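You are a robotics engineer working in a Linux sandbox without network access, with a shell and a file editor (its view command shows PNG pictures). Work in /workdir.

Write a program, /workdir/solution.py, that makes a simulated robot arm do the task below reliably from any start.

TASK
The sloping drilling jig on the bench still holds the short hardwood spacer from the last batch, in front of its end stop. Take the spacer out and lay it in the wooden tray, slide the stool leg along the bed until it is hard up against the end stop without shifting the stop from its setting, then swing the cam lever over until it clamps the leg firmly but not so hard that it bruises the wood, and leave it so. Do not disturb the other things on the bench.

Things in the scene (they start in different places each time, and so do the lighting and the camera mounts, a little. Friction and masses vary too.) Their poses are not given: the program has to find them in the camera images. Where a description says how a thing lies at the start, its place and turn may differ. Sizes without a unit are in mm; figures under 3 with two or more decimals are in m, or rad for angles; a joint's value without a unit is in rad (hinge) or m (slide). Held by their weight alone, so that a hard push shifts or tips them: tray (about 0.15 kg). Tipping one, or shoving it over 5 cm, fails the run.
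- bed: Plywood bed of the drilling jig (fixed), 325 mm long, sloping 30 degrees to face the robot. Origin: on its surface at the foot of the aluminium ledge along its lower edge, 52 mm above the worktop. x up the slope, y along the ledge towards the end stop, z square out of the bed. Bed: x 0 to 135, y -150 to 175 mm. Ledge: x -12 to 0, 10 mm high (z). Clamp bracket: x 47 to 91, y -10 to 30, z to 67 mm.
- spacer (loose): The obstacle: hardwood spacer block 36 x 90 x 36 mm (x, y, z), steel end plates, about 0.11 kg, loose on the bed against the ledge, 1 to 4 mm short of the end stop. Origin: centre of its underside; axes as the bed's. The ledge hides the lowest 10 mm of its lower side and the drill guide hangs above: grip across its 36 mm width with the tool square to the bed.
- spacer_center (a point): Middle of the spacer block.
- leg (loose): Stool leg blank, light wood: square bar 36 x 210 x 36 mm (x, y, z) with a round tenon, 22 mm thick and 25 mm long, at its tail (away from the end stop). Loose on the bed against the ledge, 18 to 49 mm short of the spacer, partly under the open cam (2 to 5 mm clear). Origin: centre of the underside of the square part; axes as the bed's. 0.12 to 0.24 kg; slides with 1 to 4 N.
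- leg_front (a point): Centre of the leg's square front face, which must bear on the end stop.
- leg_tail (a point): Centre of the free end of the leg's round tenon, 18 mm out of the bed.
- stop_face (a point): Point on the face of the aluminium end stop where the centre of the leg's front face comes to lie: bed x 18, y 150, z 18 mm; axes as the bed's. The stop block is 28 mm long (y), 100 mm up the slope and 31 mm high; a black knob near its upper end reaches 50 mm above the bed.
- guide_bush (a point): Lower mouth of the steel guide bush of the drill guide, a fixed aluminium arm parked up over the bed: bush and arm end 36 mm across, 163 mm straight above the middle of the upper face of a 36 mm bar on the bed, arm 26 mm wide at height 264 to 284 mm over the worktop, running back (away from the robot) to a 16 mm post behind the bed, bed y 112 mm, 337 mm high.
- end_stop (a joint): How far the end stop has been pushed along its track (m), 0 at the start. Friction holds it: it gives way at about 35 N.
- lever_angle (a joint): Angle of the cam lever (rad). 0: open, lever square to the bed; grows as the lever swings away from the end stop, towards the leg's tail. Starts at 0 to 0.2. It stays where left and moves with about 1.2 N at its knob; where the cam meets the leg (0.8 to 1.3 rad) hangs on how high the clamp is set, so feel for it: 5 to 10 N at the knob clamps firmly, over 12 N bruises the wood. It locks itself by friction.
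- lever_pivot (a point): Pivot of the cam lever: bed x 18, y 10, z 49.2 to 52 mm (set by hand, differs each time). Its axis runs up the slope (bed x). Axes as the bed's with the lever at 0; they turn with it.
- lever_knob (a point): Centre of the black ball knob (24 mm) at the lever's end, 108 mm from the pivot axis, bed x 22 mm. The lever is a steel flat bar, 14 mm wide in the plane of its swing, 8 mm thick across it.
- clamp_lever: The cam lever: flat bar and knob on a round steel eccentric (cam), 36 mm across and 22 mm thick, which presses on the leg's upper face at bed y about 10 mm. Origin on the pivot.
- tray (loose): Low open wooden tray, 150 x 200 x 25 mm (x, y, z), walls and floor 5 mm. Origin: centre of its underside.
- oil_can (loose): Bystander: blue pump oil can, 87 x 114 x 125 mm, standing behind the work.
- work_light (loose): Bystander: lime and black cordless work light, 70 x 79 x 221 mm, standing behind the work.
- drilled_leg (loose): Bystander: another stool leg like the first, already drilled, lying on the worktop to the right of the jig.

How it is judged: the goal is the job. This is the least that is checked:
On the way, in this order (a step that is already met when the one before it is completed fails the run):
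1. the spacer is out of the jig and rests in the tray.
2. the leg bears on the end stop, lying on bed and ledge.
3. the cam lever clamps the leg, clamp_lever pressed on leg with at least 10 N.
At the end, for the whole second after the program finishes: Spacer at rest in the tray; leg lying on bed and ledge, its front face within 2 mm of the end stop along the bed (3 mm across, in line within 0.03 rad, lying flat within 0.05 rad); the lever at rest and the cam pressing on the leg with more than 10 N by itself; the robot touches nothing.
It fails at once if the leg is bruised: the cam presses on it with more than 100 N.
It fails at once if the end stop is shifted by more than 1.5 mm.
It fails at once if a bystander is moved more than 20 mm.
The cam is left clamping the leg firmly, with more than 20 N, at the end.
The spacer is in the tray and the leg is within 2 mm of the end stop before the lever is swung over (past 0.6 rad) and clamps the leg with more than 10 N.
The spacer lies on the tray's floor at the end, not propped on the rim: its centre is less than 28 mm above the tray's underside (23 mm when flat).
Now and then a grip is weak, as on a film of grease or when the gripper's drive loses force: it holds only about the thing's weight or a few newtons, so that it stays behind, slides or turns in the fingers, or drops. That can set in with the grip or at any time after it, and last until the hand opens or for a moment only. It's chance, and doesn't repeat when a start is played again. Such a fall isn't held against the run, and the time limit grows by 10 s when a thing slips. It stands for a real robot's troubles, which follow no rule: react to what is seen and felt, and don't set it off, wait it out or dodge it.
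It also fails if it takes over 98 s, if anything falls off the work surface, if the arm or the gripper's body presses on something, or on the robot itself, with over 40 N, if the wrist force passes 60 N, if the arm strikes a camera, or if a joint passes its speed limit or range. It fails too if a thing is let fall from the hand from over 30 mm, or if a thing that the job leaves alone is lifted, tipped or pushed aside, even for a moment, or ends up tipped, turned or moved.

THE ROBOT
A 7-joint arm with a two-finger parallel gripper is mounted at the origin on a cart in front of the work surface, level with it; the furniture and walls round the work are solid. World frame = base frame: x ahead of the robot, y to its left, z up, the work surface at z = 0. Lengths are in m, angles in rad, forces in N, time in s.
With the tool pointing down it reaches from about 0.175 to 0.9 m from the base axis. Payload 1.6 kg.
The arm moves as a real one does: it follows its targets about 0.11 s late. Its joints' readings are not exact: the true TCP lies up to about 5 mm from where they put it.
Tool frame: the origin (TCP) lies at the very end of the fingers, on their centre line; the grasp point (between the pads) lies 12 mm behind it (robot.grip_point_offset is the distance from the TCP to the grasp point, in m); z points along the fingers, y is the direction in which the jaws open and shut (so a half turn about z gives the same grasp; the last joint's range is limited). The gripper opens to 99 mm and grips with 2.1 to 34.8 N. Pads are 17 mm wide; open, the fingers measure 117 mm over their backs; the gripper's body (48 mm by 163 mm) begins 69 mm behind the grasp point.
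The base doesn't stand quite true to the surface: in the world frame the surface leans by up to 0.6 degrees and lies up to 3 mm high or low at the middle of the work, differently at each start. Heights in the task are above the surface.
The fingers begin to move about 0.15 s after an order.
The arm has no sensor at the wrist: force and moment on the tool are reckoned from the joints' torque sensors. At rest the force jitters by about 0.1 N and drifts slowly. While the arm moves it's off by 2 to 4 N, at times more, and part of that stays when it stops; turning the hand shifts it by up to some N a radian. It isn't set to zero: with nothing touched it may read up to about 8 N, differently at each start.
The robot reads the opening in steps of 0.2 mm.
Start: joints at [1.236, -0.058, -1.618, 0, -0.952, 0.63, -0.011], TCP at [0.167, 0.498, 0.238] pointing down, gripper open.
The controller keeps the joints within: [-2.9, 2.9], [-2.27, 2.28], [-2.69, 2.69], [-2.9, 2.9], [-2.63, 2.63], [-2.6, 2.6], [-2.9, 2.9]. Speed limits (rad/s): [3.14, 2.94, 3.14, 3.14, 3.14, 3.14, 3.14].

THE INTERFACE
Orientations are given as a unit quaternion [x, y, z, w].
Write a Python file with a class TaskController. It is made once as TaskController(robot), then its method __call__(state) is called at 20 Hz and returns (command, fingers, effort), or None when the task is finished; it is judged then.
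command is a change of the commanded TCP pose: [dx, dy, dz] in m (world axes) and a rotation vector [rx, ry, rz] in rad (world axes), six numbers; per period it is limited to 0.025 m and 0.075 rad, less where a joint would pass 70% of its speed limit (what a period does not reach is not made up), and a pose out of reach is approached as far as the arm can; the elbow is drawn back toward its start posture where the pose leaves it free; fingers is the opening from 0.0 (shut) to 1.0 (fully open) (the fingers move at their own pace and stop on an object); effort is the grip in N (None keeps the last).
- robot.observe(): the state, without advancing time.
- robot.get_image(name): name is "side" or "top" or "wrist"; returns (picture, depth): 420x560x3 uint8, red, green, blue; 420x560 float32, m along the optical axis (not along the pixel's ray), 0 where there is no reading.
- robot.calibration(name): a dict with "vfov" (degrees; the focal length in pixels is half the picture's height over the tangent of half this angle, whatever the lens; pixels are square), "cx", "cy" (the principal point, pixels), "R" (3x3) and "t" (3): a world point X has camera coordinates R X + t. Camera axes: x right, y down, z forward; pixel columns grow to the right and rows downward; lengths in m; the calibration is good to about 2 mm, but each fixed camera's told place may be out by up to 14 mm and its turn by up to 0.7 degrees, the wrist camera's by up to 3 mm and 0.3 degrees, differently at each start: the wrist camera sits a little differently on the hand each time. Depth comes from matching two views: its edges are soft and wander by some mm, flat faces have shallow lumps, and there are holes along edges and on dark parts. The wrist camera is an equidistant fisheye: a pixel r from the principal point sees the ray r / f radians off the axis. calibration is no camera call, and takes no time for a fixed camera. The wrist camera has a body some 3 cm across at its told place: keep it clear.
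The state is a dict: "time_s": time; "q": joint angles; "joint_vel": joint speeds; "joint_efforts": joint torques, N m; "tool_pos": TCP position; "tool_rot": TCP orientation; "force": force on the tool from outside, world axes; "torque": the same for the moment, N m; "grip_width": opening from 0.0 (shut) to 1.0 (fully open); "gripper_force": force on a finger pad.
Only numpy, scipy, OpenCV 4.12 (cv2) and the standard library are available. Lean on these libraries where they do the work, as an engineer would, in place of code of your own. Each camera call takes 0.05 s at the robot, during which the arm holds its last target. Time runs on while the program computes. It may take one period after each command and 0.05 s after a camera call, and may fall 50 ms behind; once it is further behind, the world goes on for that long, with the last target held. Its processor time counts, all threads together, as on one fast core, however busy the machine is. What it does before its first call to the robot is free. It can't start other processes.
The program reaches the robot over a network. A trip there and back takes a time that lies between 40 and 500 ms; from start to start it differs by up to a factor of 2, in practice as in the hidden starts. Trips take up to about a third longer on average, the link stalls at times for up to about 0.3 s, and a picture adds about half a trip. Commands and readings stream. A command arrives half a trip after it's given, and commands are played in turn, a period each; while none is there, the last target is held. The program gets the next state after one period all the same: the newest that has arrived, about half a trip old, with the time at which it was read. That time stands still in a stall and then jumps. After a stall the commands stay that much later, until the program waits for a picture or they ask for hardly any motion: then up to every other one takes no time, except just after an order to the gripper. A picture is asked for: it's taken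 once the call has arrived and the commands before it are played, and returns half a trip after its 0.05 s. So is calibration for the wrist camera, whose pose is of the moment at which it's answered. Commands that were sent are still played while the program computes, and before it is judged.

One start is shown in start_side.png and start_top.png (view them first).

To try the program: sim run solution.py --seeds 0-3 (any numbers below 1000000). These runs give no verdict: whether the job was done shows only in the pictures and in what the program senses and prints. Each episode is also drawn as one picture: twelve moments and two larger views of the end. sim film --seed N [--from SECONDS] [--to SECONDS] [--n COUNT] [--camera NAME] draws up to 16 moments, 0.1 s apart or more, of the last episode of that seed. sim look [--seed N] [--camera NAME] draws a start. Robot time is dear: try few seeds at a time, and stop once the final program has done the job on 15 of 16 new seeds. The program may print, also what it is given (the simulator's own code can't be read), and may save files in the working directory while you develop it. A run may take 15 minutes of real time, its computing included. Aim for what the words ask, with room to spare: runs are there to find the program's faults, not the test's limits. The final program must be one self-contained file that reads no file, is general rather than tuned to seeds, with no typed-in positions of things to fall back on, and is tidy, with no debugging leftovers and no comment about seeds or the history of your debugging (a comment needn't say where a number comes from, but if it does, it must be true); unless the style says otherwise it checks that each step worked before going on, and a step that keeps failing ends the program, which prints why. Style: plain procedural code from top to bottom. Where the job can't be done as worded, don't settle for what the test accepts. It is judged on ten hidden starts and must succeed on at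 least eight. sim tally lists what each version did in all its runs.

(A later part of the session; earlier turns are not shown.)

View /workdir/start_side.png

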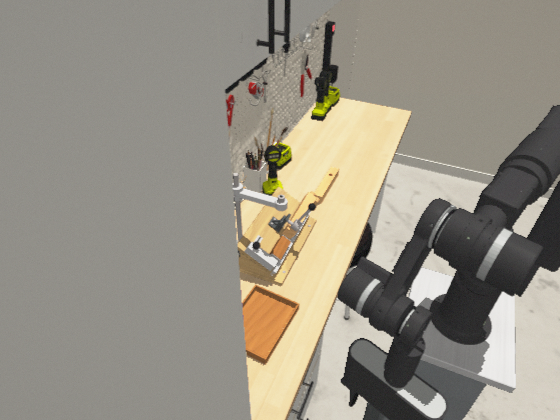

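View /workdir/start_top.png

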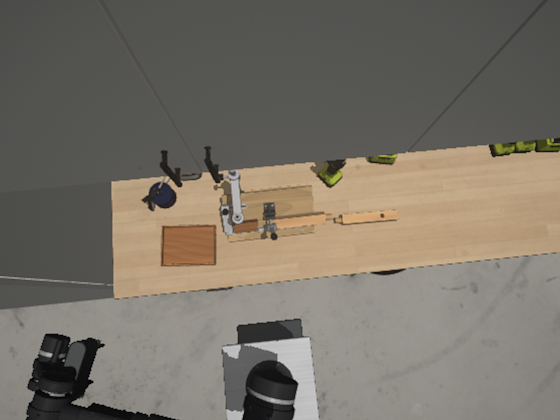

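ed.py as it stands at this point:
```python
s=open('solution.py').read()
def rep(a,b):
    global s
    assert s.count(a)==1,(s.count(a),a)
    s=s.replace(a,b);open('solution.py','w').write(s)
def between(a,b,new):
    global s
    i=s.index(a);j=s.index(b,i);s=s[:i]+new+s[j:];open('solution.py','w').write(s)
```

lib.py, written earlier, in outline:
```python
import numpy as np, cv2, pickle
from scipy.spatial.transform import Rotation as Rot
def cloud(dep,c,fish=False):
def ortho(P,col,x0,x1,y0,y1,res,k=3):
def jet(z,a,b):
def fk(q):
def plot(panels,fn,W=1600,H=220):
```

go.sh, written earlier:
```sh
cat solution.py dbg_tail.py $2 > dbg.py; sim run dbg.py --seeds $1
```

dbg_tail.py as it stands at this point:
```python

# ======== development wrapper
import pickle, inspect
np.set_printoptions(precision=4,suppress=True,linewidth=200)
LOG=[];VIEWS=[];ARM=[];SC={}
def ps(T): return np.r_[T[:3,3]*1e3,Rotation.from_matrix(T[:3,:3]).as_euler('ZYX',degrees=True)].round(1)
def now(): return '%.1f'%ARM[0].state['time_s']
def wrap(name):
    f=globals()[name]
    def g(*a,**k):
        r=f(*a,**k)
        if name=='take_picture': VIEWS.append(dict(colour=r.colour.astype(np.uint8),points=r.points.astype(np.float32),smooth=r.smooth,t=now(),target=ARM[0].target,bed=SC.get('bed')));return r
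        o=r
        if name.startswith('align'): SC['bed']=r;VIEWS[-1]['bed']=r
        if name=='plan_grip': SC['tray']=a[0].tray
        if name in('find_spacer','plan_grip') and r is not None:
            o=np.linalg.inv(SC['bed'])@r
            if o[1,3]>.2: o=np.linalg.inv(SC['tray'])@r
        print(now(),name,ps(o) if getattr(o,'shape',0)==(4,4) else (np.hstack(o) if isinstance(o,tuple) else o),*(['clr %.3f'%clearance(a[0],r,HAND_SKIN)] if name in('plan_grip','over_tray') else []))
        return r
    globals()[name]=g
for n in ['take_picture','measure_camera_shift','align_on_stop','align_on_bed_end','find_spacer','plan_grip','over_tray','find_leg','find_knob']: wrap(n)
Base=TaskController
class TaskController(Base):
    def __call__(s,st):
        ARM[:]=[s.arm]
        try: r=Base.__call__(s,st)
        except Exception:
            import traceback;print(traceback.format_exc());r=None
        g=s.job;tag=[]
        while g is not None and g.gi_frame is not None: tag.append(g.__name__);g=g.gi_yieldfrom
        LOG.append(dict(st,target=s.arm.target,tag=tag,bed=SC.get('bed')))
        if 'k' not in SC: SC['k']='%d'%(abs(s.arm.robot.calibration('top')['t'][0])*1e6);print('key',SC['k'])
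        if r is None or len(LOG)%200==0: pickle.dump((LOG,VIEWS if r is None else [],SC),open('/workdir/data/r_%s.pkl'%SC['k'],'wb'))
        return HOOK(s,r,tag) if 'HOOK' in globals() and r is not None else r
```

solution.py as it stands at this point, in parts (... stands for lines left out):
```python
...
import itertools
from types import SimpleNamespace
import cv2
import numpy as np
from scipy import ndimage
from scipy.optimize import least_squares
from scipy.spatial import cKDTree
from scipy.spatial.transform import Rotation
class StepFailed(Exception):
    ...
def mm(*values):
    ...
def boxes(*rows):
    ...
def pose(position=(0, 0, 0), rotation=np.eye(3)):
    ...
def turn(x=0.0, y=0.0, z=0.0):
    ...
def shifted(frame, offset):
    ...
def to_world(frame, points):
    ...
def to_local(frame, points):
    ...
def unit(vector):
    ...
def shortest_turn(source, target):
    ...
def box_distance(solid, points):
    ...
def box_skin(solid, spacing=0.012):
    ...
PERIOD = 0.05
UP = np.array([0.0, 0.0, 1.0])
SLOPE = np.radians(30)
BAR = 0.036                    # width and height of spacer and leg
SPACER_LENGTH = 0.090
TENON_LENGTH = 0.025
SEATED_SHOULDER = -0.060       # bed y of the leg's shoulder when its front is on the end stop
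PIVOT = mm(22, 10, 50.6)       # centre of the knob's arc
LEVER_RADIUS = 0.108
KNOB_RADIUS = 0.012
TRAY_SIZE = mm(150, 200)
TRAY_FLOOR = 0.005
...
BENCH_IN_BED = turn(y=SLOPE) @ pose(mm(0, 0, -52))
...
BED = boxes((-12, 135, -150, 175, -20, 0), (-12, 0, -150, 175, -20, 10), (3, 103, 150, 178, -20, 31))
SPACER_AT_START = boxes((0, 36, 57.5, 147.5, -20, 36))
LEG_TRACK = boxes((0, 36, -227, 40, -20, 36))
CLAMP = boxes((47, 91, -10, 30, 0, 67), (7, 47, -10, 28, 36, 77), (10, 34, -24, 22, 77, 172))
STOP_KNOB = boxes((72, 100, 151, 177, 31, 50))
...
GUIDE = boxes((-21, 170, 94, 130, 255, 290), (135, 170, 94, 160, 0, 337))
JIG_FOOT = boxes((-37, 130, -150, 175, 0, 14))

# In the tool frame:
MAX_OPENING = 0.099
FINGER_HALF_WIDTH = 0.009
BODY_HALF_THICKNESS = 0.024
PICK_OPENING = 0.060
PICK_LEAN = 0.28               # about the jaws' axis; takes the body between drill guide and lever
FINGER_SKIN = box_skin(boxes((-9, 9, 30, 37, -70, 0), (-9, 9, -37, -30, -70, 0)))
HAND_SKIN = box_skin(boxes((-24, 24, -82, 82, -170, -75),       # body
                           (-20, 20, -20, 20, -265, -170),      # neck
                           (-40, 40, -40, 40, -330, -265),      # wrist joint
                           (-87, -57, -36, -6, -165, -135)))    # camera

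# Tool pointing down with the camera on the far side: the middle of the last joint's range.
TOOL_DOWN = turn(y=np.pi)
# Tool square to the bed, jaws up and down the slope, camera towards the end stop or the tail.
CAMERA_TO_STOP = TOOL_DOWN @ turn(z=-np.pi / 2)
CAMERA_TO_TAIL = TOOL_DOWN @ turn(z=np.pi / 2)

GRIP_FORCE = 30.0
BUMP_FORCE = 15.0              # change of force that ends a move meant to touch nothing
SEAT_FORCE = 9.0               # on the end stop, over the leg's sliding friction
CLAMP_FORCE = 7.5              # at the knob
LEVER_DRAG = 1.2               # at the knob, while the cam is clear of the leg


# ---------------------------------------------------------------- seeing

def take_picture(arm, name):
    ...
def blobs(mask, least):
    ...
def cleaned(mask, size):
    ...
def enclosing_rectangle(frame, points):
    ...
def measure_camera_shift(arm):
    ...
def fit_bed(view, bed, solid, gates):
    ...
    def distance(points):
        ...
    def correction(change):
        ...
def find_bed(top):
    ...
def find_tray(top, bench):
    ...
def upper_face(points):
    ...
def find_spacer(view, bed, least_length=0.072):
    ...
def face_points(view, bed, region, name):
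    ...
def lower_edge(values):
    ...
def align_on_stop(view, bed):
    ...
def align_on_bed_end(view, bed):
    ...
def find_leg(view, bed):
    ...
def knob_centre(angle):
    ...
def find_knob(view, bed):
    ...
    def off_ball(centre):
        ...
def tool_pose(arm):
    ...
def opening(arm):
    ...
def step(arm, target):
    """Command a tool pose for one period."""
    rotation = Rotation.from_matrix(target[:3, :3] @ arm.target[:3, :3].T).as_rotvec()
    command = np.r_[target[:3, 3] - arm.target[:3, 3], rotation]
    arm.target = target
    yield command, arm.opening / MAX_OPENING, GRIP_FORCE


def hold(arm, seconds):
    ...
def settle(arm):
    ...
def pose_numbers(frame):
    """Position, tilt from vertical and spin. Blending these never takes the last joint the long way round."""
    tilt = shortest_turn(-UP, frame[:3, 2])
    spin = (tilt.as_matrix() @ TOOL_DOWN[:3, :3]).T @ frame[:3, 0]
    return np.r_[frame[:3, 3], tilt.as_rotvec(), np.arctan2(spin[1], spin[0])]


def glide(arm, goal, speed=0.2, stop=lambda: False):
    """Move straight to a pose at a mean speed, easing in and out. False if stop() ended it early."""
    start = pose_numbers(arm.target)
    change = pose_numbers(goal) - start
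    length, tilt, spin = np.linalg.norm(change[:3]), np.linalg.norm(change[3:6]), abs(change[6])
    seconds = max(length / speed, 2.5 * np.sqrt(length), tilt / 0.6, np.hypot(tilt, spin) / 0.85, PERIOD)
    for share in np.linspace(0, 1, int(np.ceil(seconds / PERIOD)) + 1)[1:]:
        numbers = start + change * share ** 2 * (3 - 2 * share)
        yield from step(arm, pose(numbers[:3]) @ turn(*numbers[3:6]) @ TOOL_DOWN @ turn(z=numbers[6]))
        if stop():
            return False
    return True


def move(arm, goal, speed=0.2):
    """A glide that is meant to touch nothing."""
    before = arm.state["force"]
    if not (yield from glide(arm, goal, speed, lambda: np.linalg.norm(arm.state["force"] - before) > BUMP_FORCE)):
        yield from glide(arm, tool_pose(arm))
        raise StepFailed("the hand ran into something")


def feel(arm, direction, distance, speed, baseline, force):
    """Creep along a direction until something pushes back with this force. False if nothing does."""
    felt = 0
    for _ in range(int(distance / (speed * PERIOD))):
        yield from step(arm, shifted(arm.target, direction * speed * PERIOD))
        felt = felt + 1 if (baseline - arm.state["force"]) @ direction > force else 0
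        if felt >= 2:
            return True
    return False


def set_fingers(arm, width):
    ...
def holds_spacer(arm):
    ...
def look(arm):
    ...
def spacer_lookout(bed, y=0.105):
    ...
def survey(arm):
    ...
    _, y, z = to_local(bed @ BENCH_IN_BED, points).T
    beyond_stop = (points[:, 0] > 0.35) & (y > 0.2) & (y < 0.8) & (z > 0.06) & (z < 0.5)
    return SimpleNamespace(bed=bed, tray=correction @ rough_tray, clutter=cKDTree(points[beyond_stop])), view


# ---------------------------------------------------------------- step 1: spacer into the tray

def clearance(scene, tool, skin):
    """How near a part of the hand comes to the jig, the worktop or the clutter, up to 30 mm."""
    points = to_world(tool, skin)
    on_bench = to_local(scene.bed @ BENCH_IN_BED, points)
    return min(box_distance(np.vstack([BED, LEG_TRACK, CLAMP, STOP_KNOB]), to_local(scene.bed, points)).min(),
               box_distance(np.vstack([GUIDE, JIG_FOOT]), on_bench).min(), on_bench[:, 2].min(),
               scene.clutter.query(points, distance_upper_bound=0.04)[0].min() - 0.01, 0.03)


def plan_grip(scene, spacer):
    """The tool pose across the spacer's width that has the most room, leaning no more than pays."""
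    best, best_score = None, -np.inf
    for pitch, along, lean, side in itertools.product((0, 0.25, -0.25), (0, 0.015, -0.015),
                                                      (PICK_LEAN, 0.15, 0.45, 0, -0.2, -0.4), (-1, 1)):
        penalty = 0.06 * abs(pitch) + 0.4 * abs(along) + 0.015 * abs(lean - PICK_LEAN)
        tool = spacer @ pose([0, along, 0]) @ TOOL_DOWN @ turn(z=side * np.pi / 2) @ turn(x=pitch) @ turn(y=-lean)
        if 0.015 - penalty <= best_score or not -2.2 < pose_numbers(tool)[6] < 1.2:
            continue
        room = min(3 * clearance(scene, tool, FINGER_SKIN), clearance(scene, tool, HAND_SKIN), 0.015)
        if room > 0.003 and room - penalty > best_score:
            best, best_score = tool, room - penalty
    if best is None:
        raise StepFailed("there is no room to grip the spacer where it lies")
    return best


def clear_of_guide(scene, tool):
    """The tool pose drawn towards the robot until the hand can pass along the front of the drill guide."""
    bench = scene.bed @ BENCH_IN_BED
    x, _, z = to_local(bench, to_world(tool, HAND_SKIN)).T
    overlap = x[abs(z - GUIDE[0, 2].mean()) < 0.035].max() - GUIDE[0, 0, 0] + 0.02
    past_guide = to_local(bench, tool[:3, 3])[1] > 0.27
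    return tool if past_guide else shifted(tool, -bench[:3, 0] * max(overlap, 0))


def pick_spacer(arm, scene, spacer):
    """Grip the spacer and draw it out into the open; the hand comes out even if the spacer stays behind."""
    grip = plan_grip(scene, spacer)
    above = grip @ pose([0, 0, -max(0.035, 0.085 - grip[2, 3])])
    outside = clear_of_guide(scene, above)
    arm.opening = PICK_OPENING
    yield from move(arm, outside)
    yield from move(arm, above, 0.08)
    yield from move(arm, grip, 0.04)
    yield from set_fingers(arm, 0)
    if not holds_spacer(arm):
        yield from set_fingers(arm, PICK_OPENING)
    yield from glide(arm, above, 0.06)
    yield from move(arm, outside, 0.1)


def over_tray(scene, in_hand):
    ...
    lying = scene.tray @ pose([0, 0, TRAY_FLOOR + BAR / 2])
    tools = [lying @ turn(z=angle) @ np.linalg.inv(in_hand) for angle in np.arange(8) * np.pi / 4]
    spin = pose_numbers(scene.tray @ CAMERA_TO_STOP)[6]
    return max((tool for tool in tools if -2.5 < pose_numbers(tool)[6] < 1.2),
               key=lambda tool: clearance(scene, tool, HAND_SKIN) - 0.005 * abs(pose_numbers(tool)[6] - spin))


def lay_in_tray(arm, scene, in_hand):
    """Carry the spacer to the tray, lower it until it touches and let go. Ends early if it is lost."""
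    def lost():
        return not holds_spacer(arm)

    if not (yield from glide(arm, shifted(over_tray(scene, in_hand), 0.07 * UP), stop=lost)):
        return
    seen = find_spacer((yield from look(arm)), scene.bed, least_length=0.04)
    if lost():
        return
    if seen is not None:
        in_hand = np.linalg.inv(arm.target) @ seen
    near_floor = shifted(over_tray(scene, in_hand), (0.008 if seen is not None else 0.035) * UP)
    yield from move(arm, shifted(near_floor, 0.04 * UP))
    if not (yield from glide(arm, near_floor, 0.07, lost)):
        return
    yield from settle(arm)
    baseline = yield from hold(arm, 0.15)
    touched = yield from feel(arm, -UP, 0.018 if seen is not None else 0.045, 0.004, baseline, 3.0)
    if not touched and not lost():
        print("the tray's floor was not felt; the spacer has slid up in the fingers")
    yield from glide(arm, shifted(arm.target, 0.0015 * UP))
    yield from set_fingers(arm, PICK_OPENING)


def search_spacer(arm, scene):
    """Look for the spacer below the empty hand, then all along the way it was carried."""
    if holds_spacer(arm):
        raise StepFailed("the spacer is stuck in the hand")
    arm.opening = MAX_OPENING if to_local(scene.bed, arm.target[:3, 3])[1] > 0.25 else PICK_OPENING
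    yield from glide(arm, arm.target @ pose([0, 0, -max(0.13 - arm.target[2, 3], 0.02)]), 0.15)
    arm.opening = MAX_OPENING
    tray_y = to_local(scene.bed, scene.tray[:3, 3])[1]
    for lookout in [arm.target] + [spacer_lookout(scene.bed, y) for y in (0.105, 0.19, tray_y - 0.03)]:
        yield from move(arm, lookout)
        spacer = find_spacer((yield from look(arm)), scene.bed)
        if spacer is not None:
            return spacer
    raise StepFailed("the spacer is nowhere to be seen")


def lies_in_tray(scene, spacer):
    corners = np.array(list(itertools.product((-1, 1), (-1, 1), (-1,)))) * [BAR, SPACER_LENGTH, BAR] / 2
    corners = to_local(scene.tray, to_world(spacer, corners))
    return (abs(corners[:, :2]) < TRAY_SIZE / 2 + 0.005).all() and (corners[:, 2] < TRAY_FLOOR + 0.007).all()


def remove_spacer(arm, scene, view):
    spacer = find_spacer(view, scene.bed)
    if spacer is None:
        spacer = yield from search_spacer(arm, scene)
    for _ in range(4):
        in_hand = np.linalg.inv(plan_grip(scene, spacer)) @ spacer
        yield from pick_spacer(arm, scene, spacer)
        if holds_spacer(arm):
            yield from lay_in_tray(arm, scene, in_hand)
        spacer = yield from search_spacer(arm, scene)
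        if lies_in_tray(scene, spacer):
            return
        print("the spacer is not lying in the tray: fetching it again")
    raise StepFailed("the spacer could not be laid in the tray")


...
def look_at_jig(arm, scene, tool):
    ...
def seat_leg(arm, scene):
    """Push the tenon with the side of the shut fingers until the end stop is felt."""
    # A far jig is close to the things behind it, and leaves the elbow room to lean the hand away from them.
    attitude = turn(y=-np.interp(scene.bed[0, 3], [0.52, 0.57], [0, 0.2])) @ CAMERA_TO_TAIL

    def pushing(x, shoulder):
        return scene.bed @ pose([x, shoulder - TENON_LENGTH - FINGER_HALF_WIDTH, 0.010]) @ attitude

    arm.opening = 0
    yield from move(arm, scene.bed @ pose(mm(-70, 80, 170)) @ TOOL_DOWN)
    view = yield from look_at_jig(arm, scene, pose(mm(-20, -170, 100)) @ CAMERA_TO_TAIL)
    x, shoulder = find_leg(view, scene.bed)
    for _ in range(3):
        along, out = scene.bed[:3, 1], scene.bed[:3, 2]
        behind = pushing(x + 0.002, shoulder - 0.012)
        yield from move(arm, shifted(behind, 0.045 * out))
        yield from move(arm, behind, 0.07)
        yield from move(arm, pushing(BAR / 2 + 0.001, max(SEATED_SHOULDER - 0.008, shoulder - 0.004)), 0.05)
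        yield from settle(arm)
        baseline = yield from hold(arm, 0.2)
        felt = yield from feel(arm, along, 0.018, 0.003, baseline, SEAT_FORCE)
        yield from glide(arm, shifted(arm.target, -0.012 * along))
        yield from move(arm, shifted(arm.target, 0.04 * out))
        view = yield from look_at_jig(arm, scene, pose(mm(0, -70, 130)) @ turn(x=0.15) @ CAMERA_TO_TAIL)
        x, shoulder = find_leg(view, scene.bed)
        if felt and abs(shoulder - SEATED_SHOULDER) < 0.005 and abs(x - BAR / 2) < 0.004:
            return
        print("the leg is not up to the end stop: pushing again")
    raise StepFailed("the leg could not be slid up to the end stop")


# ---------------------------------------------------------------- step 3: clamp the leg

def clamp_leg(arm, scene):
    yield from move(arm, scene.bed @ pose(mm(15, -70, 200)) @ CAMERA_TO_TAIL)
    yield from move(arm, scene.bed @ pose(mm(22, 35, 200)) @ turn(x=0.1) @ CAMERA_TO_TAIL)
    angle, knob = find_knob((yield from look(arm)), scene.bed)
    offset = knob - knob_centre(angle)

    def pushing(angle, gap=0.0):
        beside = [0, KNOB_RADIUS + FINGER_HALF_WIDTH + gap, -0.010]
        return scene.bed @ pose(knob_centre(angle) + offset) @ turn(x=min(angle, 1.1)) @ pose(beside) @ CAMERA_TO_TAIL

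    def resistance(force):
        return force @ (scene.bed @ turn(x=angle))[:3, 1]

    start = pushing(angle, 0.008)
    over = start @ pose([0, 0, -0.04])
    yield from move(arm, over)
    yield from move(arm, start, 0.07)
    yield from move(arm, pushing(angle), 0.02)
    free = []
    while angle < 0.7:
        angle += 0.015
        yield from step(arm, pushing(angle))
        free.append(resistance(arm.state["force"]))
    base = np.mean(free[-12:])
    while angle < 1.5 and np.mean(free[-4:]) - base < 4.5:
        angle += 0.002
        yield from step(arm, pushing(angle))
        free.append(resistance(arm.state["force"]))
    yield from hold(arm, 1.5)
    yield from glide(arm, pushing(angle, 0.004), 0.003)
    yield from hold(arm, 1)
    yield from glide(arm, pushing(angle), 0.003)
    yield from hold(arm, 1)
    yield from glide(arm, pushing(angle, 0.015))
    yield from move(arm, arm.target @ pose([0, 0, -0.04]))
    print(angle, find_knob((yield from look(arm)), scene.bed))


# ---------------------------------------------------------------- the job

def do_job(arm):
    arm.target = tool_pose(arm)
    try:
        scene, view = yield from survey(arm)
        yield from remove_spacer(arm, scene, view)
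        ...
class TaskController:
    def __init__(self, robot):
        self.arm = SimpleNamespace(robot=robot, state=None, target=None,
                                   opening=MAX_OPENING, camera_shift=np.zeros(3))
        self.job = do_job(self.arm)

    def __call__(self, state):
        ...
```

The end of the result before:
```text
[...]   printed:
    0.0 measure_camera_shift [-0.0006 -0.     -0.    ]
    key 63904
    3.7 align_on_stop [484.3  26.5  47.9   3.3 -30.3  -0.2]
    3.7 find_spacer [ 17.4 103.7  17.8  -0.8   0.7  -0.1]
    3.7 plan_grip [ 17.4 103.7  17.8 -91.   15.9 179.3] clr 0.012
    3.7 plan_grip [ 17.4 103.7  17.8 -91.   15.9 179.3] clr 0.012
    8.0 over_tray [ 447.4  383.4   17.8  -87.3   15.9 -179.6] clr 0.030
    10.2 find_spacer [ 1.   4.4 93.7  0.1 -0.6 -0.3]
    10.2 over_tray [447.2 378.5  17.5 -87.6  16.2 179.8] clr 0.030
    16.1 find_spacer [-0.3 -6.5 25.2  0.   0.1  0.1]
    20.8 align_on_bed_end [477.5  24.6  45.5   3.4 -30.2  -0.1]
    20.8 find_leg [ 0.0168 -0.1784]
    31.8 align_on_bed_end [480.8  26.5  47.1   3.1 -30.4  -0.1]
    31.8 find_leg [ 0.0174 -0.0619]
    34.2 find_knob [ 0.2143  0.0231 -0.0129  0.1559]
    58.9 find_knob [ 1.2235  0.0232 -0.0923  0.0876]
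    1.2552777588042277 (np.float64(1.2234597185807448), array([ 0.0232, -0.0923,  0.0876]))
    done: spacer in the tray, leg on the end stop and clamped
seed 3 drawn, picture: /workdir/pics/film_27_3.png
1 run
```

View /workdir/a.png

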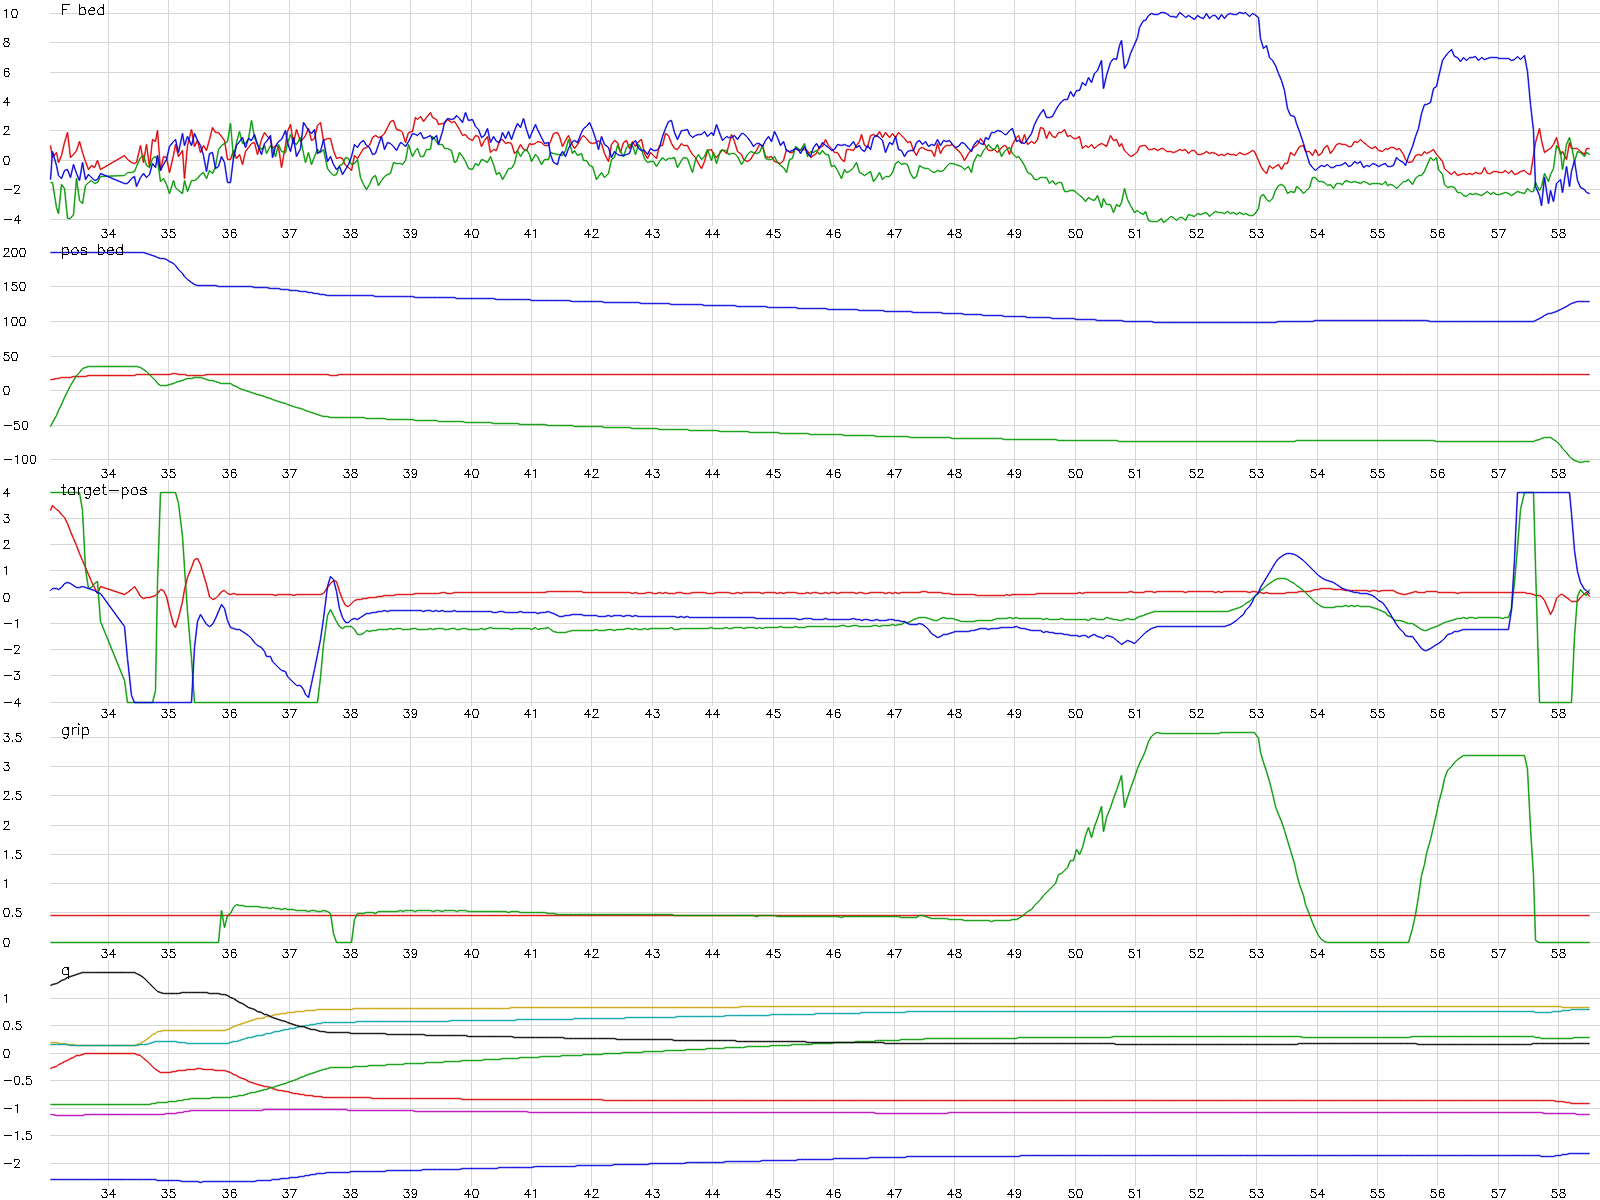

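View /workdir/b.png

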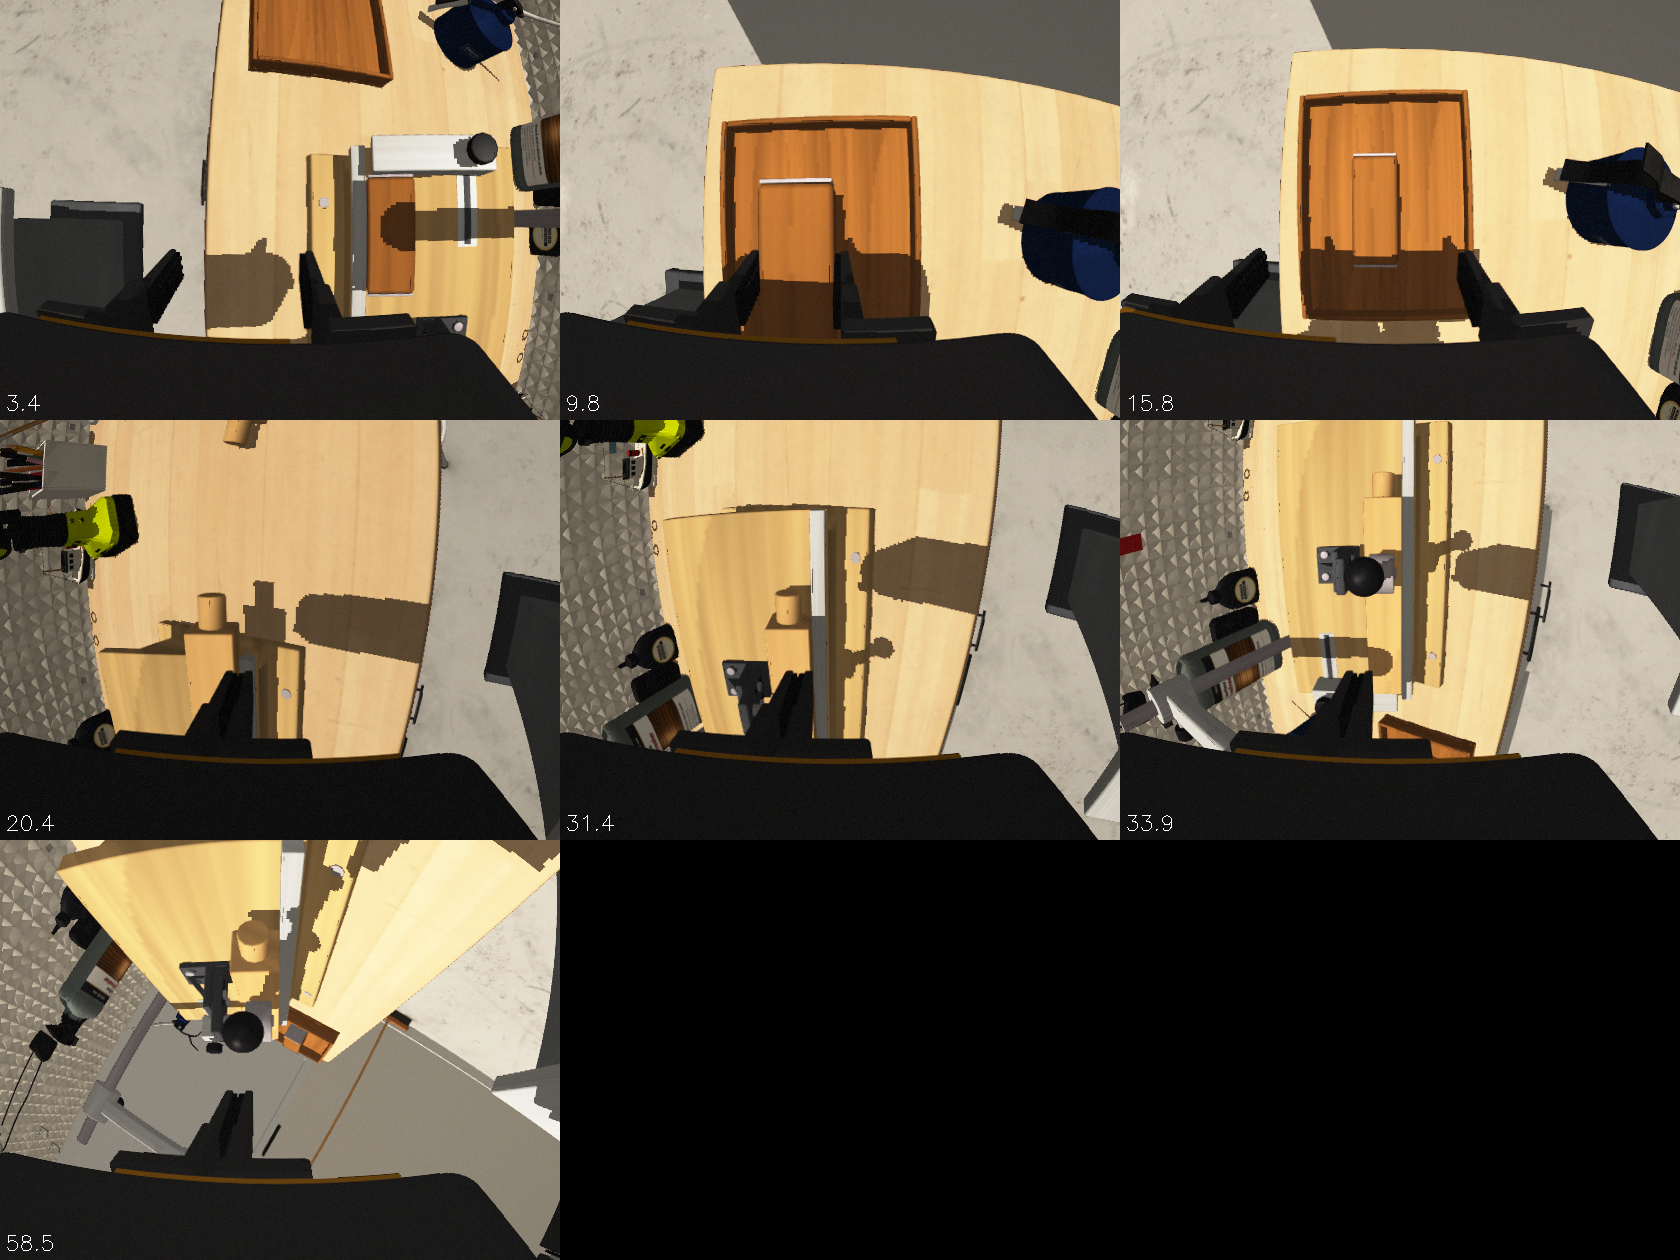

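```bash
cd /workdir; python3 - <<'E'
from ed import *
rep("""    yield command, arm.opening / MAX_OPENING, GRIP_FORCE
""","""    before = arm.state["time_s"]
    yield command, arm.opening / MAX_OPENING, GRIP_FORCE
    arm.stale = 0 if arm.state["time_s"] > before else arm.stale + 1


def careful_step(arm, target):
    \"\"\"A step that goes no further while the link is stalled.\"\"\"
    yield from step(arm, target)
    while arm.stale > 1:
        yield from step(arm, target)
""")
rep("state=None, target=None,","state=None, stale=0, target=None,")
rep("yield from step(arm, shifted(arm.target, direction","yield from careful_step(arm, shifted(arm.target, direction")
between("def glide(","def feel(",'''def path(start, goal, shares, bulge):
    """Poses on the way from start to goal, which bows out by the vector bulge at its middle."""
    first, last = pose_numbers(start), pose_numbers(goal)
    for share in shares:
        numbers = first + share * (last - first)
        position = numbers[:3] + 4 * share * (1 - share) * bulge
        yield pose(position) @ turn(*numbers[3:6]) @ TOOL_DOWN @ turn(z=numbers[6])


def clearance(scene, tool, skin):
    """How near a part of the hand comes to the jig, the worktop or the clutter, up to 30 mm."""
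    points = to_world(tool, skin)
    on_bench = to_local(scene.bed @ BENCH_IN_BED, points)
    return min(box_distance(np.vstack([BED, LEG_TRACK, CLAMP, STOP_KNOB]), to_local(scene.bed, points)).min(),
               box_distance(np.vstack([GUIDE, JIG_FOOT]), on_bench).min(), on_bench[:, 2].min(),
               scene.clutter.query(points, distance_upper_bound=0.04)[0].min() - 0.01, 0.03)


def detour(scene, start, goal, skin):
    """The least bulge towards the robot that leaves room along a path, or else the one that leaves most."""
    skin = np.vstack([HAND_SKIN, skin])[::2]
    tried = []
    for size in (0, 0.025, 0.05, 0.075, 0.1):
        bulge = (scene.bed @ BENCH_IN_BED)[:3, :3] @ [-size, 0, size / 4]
        rooms = [clearance(scene, tool, skin) for tool in path(start, goal, np.linspace(0, 1, 11), bulge)]
        if min(rooms) > min(0.022, rooms[0], rooms[-1]) - 0.002:
            return bulge
        tried.append((min(rooms), bulge))
    return max(tried, key=lambda option: option[0])[1]


def glide(arm, goal, speed=0.2, bulge=0.0, stop=lambda: False):
    """Move to a pose at a mean speed, easing in and out. False if stop() ended it early."""
    change = pose_numbers(goal) - pose_numbers(arm.target)
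    length = np.hypot(np.linalg.norm(change[:3]), 2 * np.linalg.norm(bulge))
    tilt, spin = np.linalg.norm(change[3:6]), change[6]
    seconds = max(length / speed, 2.5 * np.sqrt(length), tilt / 0.6, np.hypot(tilt, spin) / 0.85, PERIOD)
    times = np.linspace(0, 1, int(np.ceil(seconds / PERIOD)) + 1)[1:]
    for target in path(arm.target, goal, times ** 2 * (3 - 2 * times), bulge):
        yield from step(arm, target)
        if stop():
            return False
    return True


def move(arm, goal, speed=0.2, bulge=0.0):
    """A glide that is meant to meet nothing firm."""
    before = arm.state["force"]

    def bumped():
        return np.linalg.norm(arm.state["force"] - before) > BUMP_FORCE

    if not (yield from glide(arm, goal, speed, bulge, bumped)):
        yield from glide(arm, tool_pose(arm))
        raise StepFailed("the hand ran into something")


def travel(arm, scene, goal):
    """Move the empty hand round the front of the jig."""
    yield from move(arm, goal, bulge=detour(scene, arm.target, goal, FINGER_SKIN))


''')
between('''def clearance(scene, tool, skin):
    """How near a part of the hand comes to the jig, the worktop or the clutter, up to 30 mm."""
    points = to_world(tool, skin)
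    on_bench = to_local(scene.bed @ BENCH_IN_BED, points)
    return min(box_distance(np.vstack([BED, LEG_TRACK, CLAMP, STOP_KNOB]), to_local(scene.bed, points)).min(),
               box_distance(np.vstack([GUIDE, JIG_FOOT]), on_bench).min(), on_bench[:, 2].min(),
               scene.clutter.query(points, distance_upper_bound=0.04)[0].min() - 0.01, 0.03)


def plan_grip''',"def plan_grip","")
rep("< 0.035].max() -","< 0.035].max(initial=-1) -")
rep("HAND_SKIN = box_skin(","LOAD_SKIN = box_skin(boxes((-48, 48, -25, 25, -30, 30)))        # the spacer between the fingers\nHAND_SKIN = box_skin(")
rep('''def pick_spacer(arm, scene, spacer):''','''def pick_spacer(arm, scene, grip):''')
rep('''    grip = plan_grip(scene, spacer)
    above''','''    above''')
rep('''    yield from move(arm, outside)
''','''    yield from travel(arm, scene, outside)
''')
between("    if not (yield from glide(arm, shifted(over_tray","def lies_in_tray",'''    hover = shifted(over_tray(scene, in_hand), 0.07 * UP)
    if not (yield from glide(arm, hover, bulge=detour(scene, arm.target, hover, LOAD_SKIN), stop=lost)):
        return
    seen = find_spacer((yield from look(arm)), scene.bed, least_length=0.04)
    if lost():
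        return
    # The height from which to feel allows for further sliding, or for hanging askew if it was not seen.
    in_hand, height = (in_hand, 0.045) if seen is None else (np.linalg.inv(arm.target) @ seen, 0.018)
    lying = over_tray(scene, in_hand)
    yield from move(arm, shifted(lying, 0.06 * UP))
    if not (yield from glide(arm, shifted(lying, height * UP), 0.07, stop=lost)):
        return
    yield from feel(arm, -UP, height + 0.01, 0.005, TOUCH_FORCE)
    yield from glide(arm, shifted(arm.target, 0.001 * UP))
    if not lost():
        yield from set_fingers(arm, PICK_OPENING)


def search_spacer(arm, scene):
    """Look for the spacer below the empty hand, then all along the way it was carried."""
    if holds_spacer(arm):
        raise StepFailed("the spacer is stuck in the hand")
    yield from glide(arm, arm.target @ pose([0, 0, -max(0.13 - arm.target[2, 3], 0.02)]), 0.15)
    yield from set_fingers(arm, MAX_OPENING)
    tray_y = to_local(scene.bed, scene.tray[:3, 3])[1]
    for lookout in [arm.target] + [spacer_lookout(scene.bed, y) for y in (0.105, 0.19, tray_y - 0.03)]:
        yield from travel(arm, scene, lookout)
        spacer = find_spacer((yield from look(arm)), scene.bed)
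        if spacer is not None:
            return spacer
    raise StepFailed("the spacer is nowhere to be seen")


''')
rep("TRAY_FLOOR + 0.007","TRAY_FLOOR + 0.01")
rep('''        in_hand = np.linalg.inv(plan_grip(scene, spacer)) @ spacer
        yield from pick_spacer(arm, scene, spacer)''','''        grip = plan_grip(scene, spacer)
        yield from pick_spacer(arm, scene, grip)''')
rep("lay_in_tray(arm, scene, in_hand)\n        spacer","lay_in_tray(arm, scene, np.linalg.inv(grip) @ spacer)\n        spacer")
rep('''def feel(arm, direction, distance, speed, baseline, force):
    """Creep along a direction until something pushes back with this force. False if nothing does."""
''','''def feel(arm, direction, distance, speed, force):
    """Creep along a direction until something pushes back by this much more force. False if nothing does."""
    yield from settle(arm)
    baseline = yield from hold(arm, 0.2)
''')
rep('''        yield from settle(arm)
        baseline = yield from hold(arm, 0.2)
        felt = yield from feel(arm, along, 0.018, 0.003, baseline, SEAT_FORCE)
        yield from glide(arm, shifted(arm.target, -0.012 * along))
''','''        felt = yield from feel(arm, along, 0.022, 0.003, SEAT_FORCE)
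        yield from glide(arm, shifted(arm.target, -0.012 * along), 0.02)
        yield from settle(arm)
''')
rep("yield from move(arm, scene.bed @ pose(mm(-70, 80, 170)) @ TOOL_DOWN)","yield from travel(arm, scene, scene.bed @ pose(mm(-70, 80, 170)) @ TOOL_DOWN)")
rep("SEAT_FORCE =","TOUCH_FORCE = 4.0              # of the spacer on the tray's floor\nSEAT_FORCE =")
rep("CLAMP_FORCE = 7.5 ","CLAMP_FORCE = 7.0 ")
rep("PICK_LEAN = 0.28 ","LEVER_LAG = 0.2                # how much less than the lever the hand that pushes it is tilted\nPICK_LEAN = 0.28 ")
between("def clamp_leg","# ---------------------------------------------------------------- the job",'''def beside_knob(pivot, angle, gap=0.0):
    """The tool pose in which the side of the shut fingers lies on the knob when the lever is at this angle."""
    knob = pivot @ turn(x=angle) @ pose([0, 0, LEVER_RADIUS]) @ turn(x=-LEVER_LAG)
    return knob @ pose([0, KNOB_RADIUS + FINGER_HALF_WIDTH + gap, -0.010]) @ CAMERA_TO_TAIL


def swing_lever(arm, pivot, angle):
    """Push the knob round its arc until it resists with the clamping force. Returns the force reached.

    The force reading drifts as the hand turns, so it is taken relative to the stretch of free swing just
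    behind, where the knob needed only the lever's own drag.
    """
    angles, forces = [], []
    load = 0.0
    while angle < 1.55 and load < CLAMP_FORCE:
        free_rate = np.interp(angle, [0.45, 0.6], [0.25, 0.05])
        rate = free_rate if angle < 0.7 else np.interp(load, [2.0, 3.5], [free_rate, 0.012])
        angle += rate * PERIOD
        yield from careful_step(arm, beside_knob(pivot, angle))
        angles.append(angle)
        forces.append(arm.state["force"])
        first, last = np.searchsorted(angles, [angle - 0.28, angle - 0.11])
        extra = np.mean(forces[-4:], axis=0) - np.median(forces[first:max(last, 8)], axis=0)
        contact = to_world(arm.target, np.array([-FINGER_HALF_WIDTH, 0, -0.010])) - pivot[:3, 3]
        load = LEVER_DRAG - np.cross(contact, extra) @ pivot[:3, 0] / LEVER_RADIUS
        if np.linalg.norm(extra) > BUMP_FORCE:
            break
    return load


def clamp_leg(arm, scene):
    """Swing the lever over by feel, and see that it stays there when the hand is taken away."""
    yield from move(arm, scene.bed @ pose(mm(15, -70, 200)) @ CAMERA_TO_TAIL)
    yield from move(arm, scene.bed @ pose(mm(22, 35, 200)) @ turn(x=0.1) @ CAMERA_TO_TAIL)
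    angle, knob = find_knob((yield from look(arm)), scene.bed)
    for _ in range(3):
        pivot = scene.bed @ pose(PIVOT + knob - knob_centre(angle))
        start = beside_knob(pivot, angle - 0.08)
        yield from move(arm, start @ pose([0, 0, -0.04]))
        yield from move(arm, start, 0.07)
        yield from settle(arm)
        load = yield from swing_lever(arm, pivot, angle - 0.08)
        pressed, _ = find_knob((yield from look(arm)), scene.bed)
        yield from glide(arm, arm.target @ pose([0.012, 0, 0]), 0.015)
        yield from settle(arm)
        yield from move(arm, arm.target @ pose([0, 0, -0.04]))
        angle, knob = find_knob((yield from look(arm)), scene.bed)
        if load >= CLAMP_FORCE and angle > 0.75 and pressed - angle < 0.03:
            print(f"the lever is at {angle:.2f} rad, set with {load:.1f} N at the knob")
            return
        print("the lever is not clamping the leg: swinging it again")
    raise StepFailed("the lever could not be made to clamp the leg")


''')
rep("def beside_knob(pivot, angle, gap=0.0)","def beside_knob(pivot, angle)")
rep("FINGER_HALF_WIDTH + gap, -0.010]","FINGER_HALF_WIDTH, -KNOB_OVERLAP]")
rep("[-FINGER_HALF_WIDTH, 0, -0.010]","[-FINGER_HALF_WIDTH, 0, -KNOB_OVERLAP]")
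rep("LEVER_LAG = 0.2 ","KNOB_OVERLAP = 0.010           # how far the fingertips reach past the knob's centre\nLEVER_LAG = 0.2 ")
E
cat >> dbg_tail.py <<'E'
_det=detour
def detour(*a):
    b=_det(*a)
    r=min(clearance(a[0],t,np.vstack([HAND_SKIN,a[3]])[::3]) for t in path(a[1],a[2],np.linspace(0,1,9),b))
    if b.any() or r<.02: print(now(),'detour',b,'room %.3f'%r)
    return b
E
cat > sm.py <<'E'
# per-step force summary and lever plots from the logs
from lib import *
import sys,re,itertools
txt=open('last.txt').read();pan=[]
for seed,k in re.findall(r'seed (\d+): .*?key (\d+)',txt,re.S):
    LOG,V,SC=pickle.load(open('data/r_%s.pkl'%k,'rb'));out=[]
    def ph(l):
        return next((n for n in ('swing_lever','pick_spacer','lay_in_tray','search_spacer','seat_leg') if n in l['tag']),'')
    for n,g in itertools.groupby(LOG,ph):
        g=list(g)
        if not n: continue
        F=np.array([l['force'] for l in g]);d=F-np.median(F,0);out.append('%s %.0f'%(n[:4],np.linalg.norm(d,axis=1).max()))
        if n=='swing_lever':
            gf=np.array([l['gripper_force'] for l in g]);Ft=np.array([x@l['target'][:3,:3] for x,l in zip(d,g)])
            out.append('pad %.2f->%.2f'%(np.median(gf[:len(gf)//2]),gf[-1]));pan.append(('seed '+seed+' tool F xyz, pad',[l['time_s'] for l in g],np.c_[Ft,gf]))
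    q=np.array([l['q'] for l in LOG]);print(seed,k,' | '.join(out),'q3 %.2f q7 %.2f..%.2f'%(q[:,2].min(),q[:,6].min(),q[:,6].max()))
if pan: plot(pan,'a.png',H=200)
E
echo 'cat solution.py dbg_tail.py $2 > dbg.py; sim run dbg.py --seeds $1 | tee last.txt; python3 sm.py' > go.sh
sh go.sh 16,8,2 2>&1 | tail -90
```

View /workdir/a.png

```text
seed 16: ran (66.52 s, 0.78 s of it while the program computed)
  peaks (forces smoothed over 0.04 s; joint_speed as a share of its limit): {'wrist_N': 10.5, 'joint_speed': 0.43}
  printed:
    0.0 measure_camera_shift [-0.0025 -0.0005 -0.    ]
    key 85798
    4.4 align_on_stop [604.6 -40.9  53.    9.5 -29.8  -0.4]
    4.4 find_spacer [ 17.7 103.2  17.9  -0.2   0.1  -0.2]
    4.4 plan_grip [ 17.7 103.2  17.9 -90.2  15.8 179.9] clr 0.011
    4.4 detour [0. 0. 0.] room 0.018
    8.6 over_tray [521.2 352.4  21.9 -96.1  15.7 179.8] clr 0.030
    8.6 detour [-0.0247 -0.004   0.0064] room 0.015
    11.0 find_spacer None
    11.0 over_tray [521.2 352.4  21.9 -96.1  15.7 179.8] clr 0.030
    24.8 find_spacer [ 0.4 -1.  23.7  0.1  0.1 -0.3]
    29.1 align_on_bed_end [599.4 -43.8  51.2   9.4 -29.4  -0.5]
    29.1 find_leg [ 0.0173 -0.1845]
    42.2 align_on_bed_end [600.9 -41.3  51.7   9.5 -29.5  -0.5]
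    42.2 find_leg [ 0.0178 -0.0627]
    44.6 find_knob [ 0.1537  0.0234 -0.0063  0.1561]
    62.7 find_knob [ 1.0794  0.0236 -0.0865  0.1023]
    65.1 find_knob [ 1.0639  0.0235 -0.0854  0.1036]
    the lever is at 1.06 rad, set with 7.0 N at the knob
    done: spacer in the tray, leg on the end stop and clamped
seed 8: ran (58.28 s, 0.76 s of it while the program computed)
  peaks (forces smoothed over 0.04 s; joint_speed as a share of its limit): {'wrist_N': 11.01, 'joint_speed': 0.47}
  printed:
    0.0 measure_camera_shift [-0.0017 -0.0012 -0.    ]
    key 21291
    3.6 align_on_stop [528.2  76.   49.3  -0.3 -29.8  -0.5]
    3.6 find_spacer [ 17.9 103.4  17.8  -0.   -0.2  -0.2]
    3.6 plan_grip [  17.9  103.4   17.8  -90.    15.9 -179.8] clr 0.011
    7.9 over_tray [469.  415.1  18.  -89.7  15.6 179.8] clr 0.030
    7.9 detour [-0.025   0.0003  0.0064] room 0.015
    10.0 find_spacer [-0.1  4.8 93.7 -1.   0.  -0.4]
    10.0 over_tray [468.9 409.3  17.6 -88.8  16.  179.8] clr 0.030
    18.2 find_spacer [ 0.4 -5.8 25.1  0.1 -0.3  0.1]
    22.8 align_on_bed_end [521.7  75.6  46.5  -0.4 -29.1  -0.4]
    22.8 find_leg [ 0.0173 -0.1892]
    34.6 align_on_bed_end [524.1  77.5  47.7  -0.6 -29.3  -0.5]
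    34.6 find_leg [ 0.018  -0.0625]
    37.0 find_knob [ 0.2164  0.0236 -0.013   0.1552]
    54.5 find_knob [ 1.0425  0.0236 -0.0832  0.105 ]
    56.9 find_knob [ 1.0272  0.0233 -0.0821  0.1062]
    the lever is at 1.03 rad, set with 7.2 N at the knob
    done: spacer in the tray, leg on the end stop and clamped
seed 2: ran (60.43 s, 0.72 s of it while the program computed)
  peaks (forces smoothed over 0.04 s; joint_speed as a share of its limit): {'wrist_N': 12.5, 'joint_speed': 0.45}
  printed:
    0.0 measure_camera_shift [-0.0032  0.0005 -0.    ]
    key 42516
    3.8 align_on_stop [522.1 -12.6  48.3  -8.  -30.    0.1]
    3.8 find_spacer [ 17.5 104.7  17.9  -1.1   0.3  -0.1]
    3.8 plan_grip [ 17.5 104.7  17.9 -91.2  15.9 179.7] clr 0.011
    8.0 over_tray [ 488.6  366.8   20.   -85.2   16.1 -180. ] clr 0.030
    8.0 detour [-0.0248  0.0035  0.0062] room 0.016
    10.2 find_spacer [ 0.1  5.4 93.2 -0.2 -0.2 -0.3]
    10.2 over_tray [488.7 361.3  19.9 -85.1  16.4 179.8] clr 0.030
    18.6 find_spacer [ 0.4 -6.  24.9  0.5  0.6  0.2]
    23.5 align_on_bed_end [515.5 -13.5  45.6  -8.1 -29.4   0. ]
    23.5 find_leg [ 0.017  -0.1914]
    35.5 align_on_bed_end [518.2 -11.4  46.6  -8.5 -29.6   0. ]
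    35.5 find_leg [ 0.0177 -0.0621]
    37.9 find_knob [ 0.1603  0.0233 -0.0072  0.1571]
    56.6 find_knob [ 1.1027  0.0238 -0.0863  0.0993]
    59.0 find_knob [ 1.0839  0.024  -0.0851  0.101 ]
    the lever is at 1.08 rad, set with 7.1 N at the knob
    done: spacer in the tray, leg on the end stop and clamped
seed 2 drawn, picture: /workdir/pics/film_30_2.png
seed 8 drawn, picture: /workdir/pics/film_30_8.png
seed 16 drawn, picture: /workdir/pics/film_30_16.png
3 run
16 85798 pick 4 | lay_ 12 | sear 3 | seat 10 | swin 8 | pad 0.41->3.15 q3 -2.33 q7 -2.37..1.42
8 21291 pick 4 | lay_ 9 | sear 2 | seat 12 | swin 8 | pad 0.48->3.44 q3 -2.42 q7 -1.66..2.11
2 42516 pick 4 | lay_ 11 | sear 4 | seat 13 | swin 8 | pad 0.40->2.91 q3 -2.44 q7 -1.74..2.17
```

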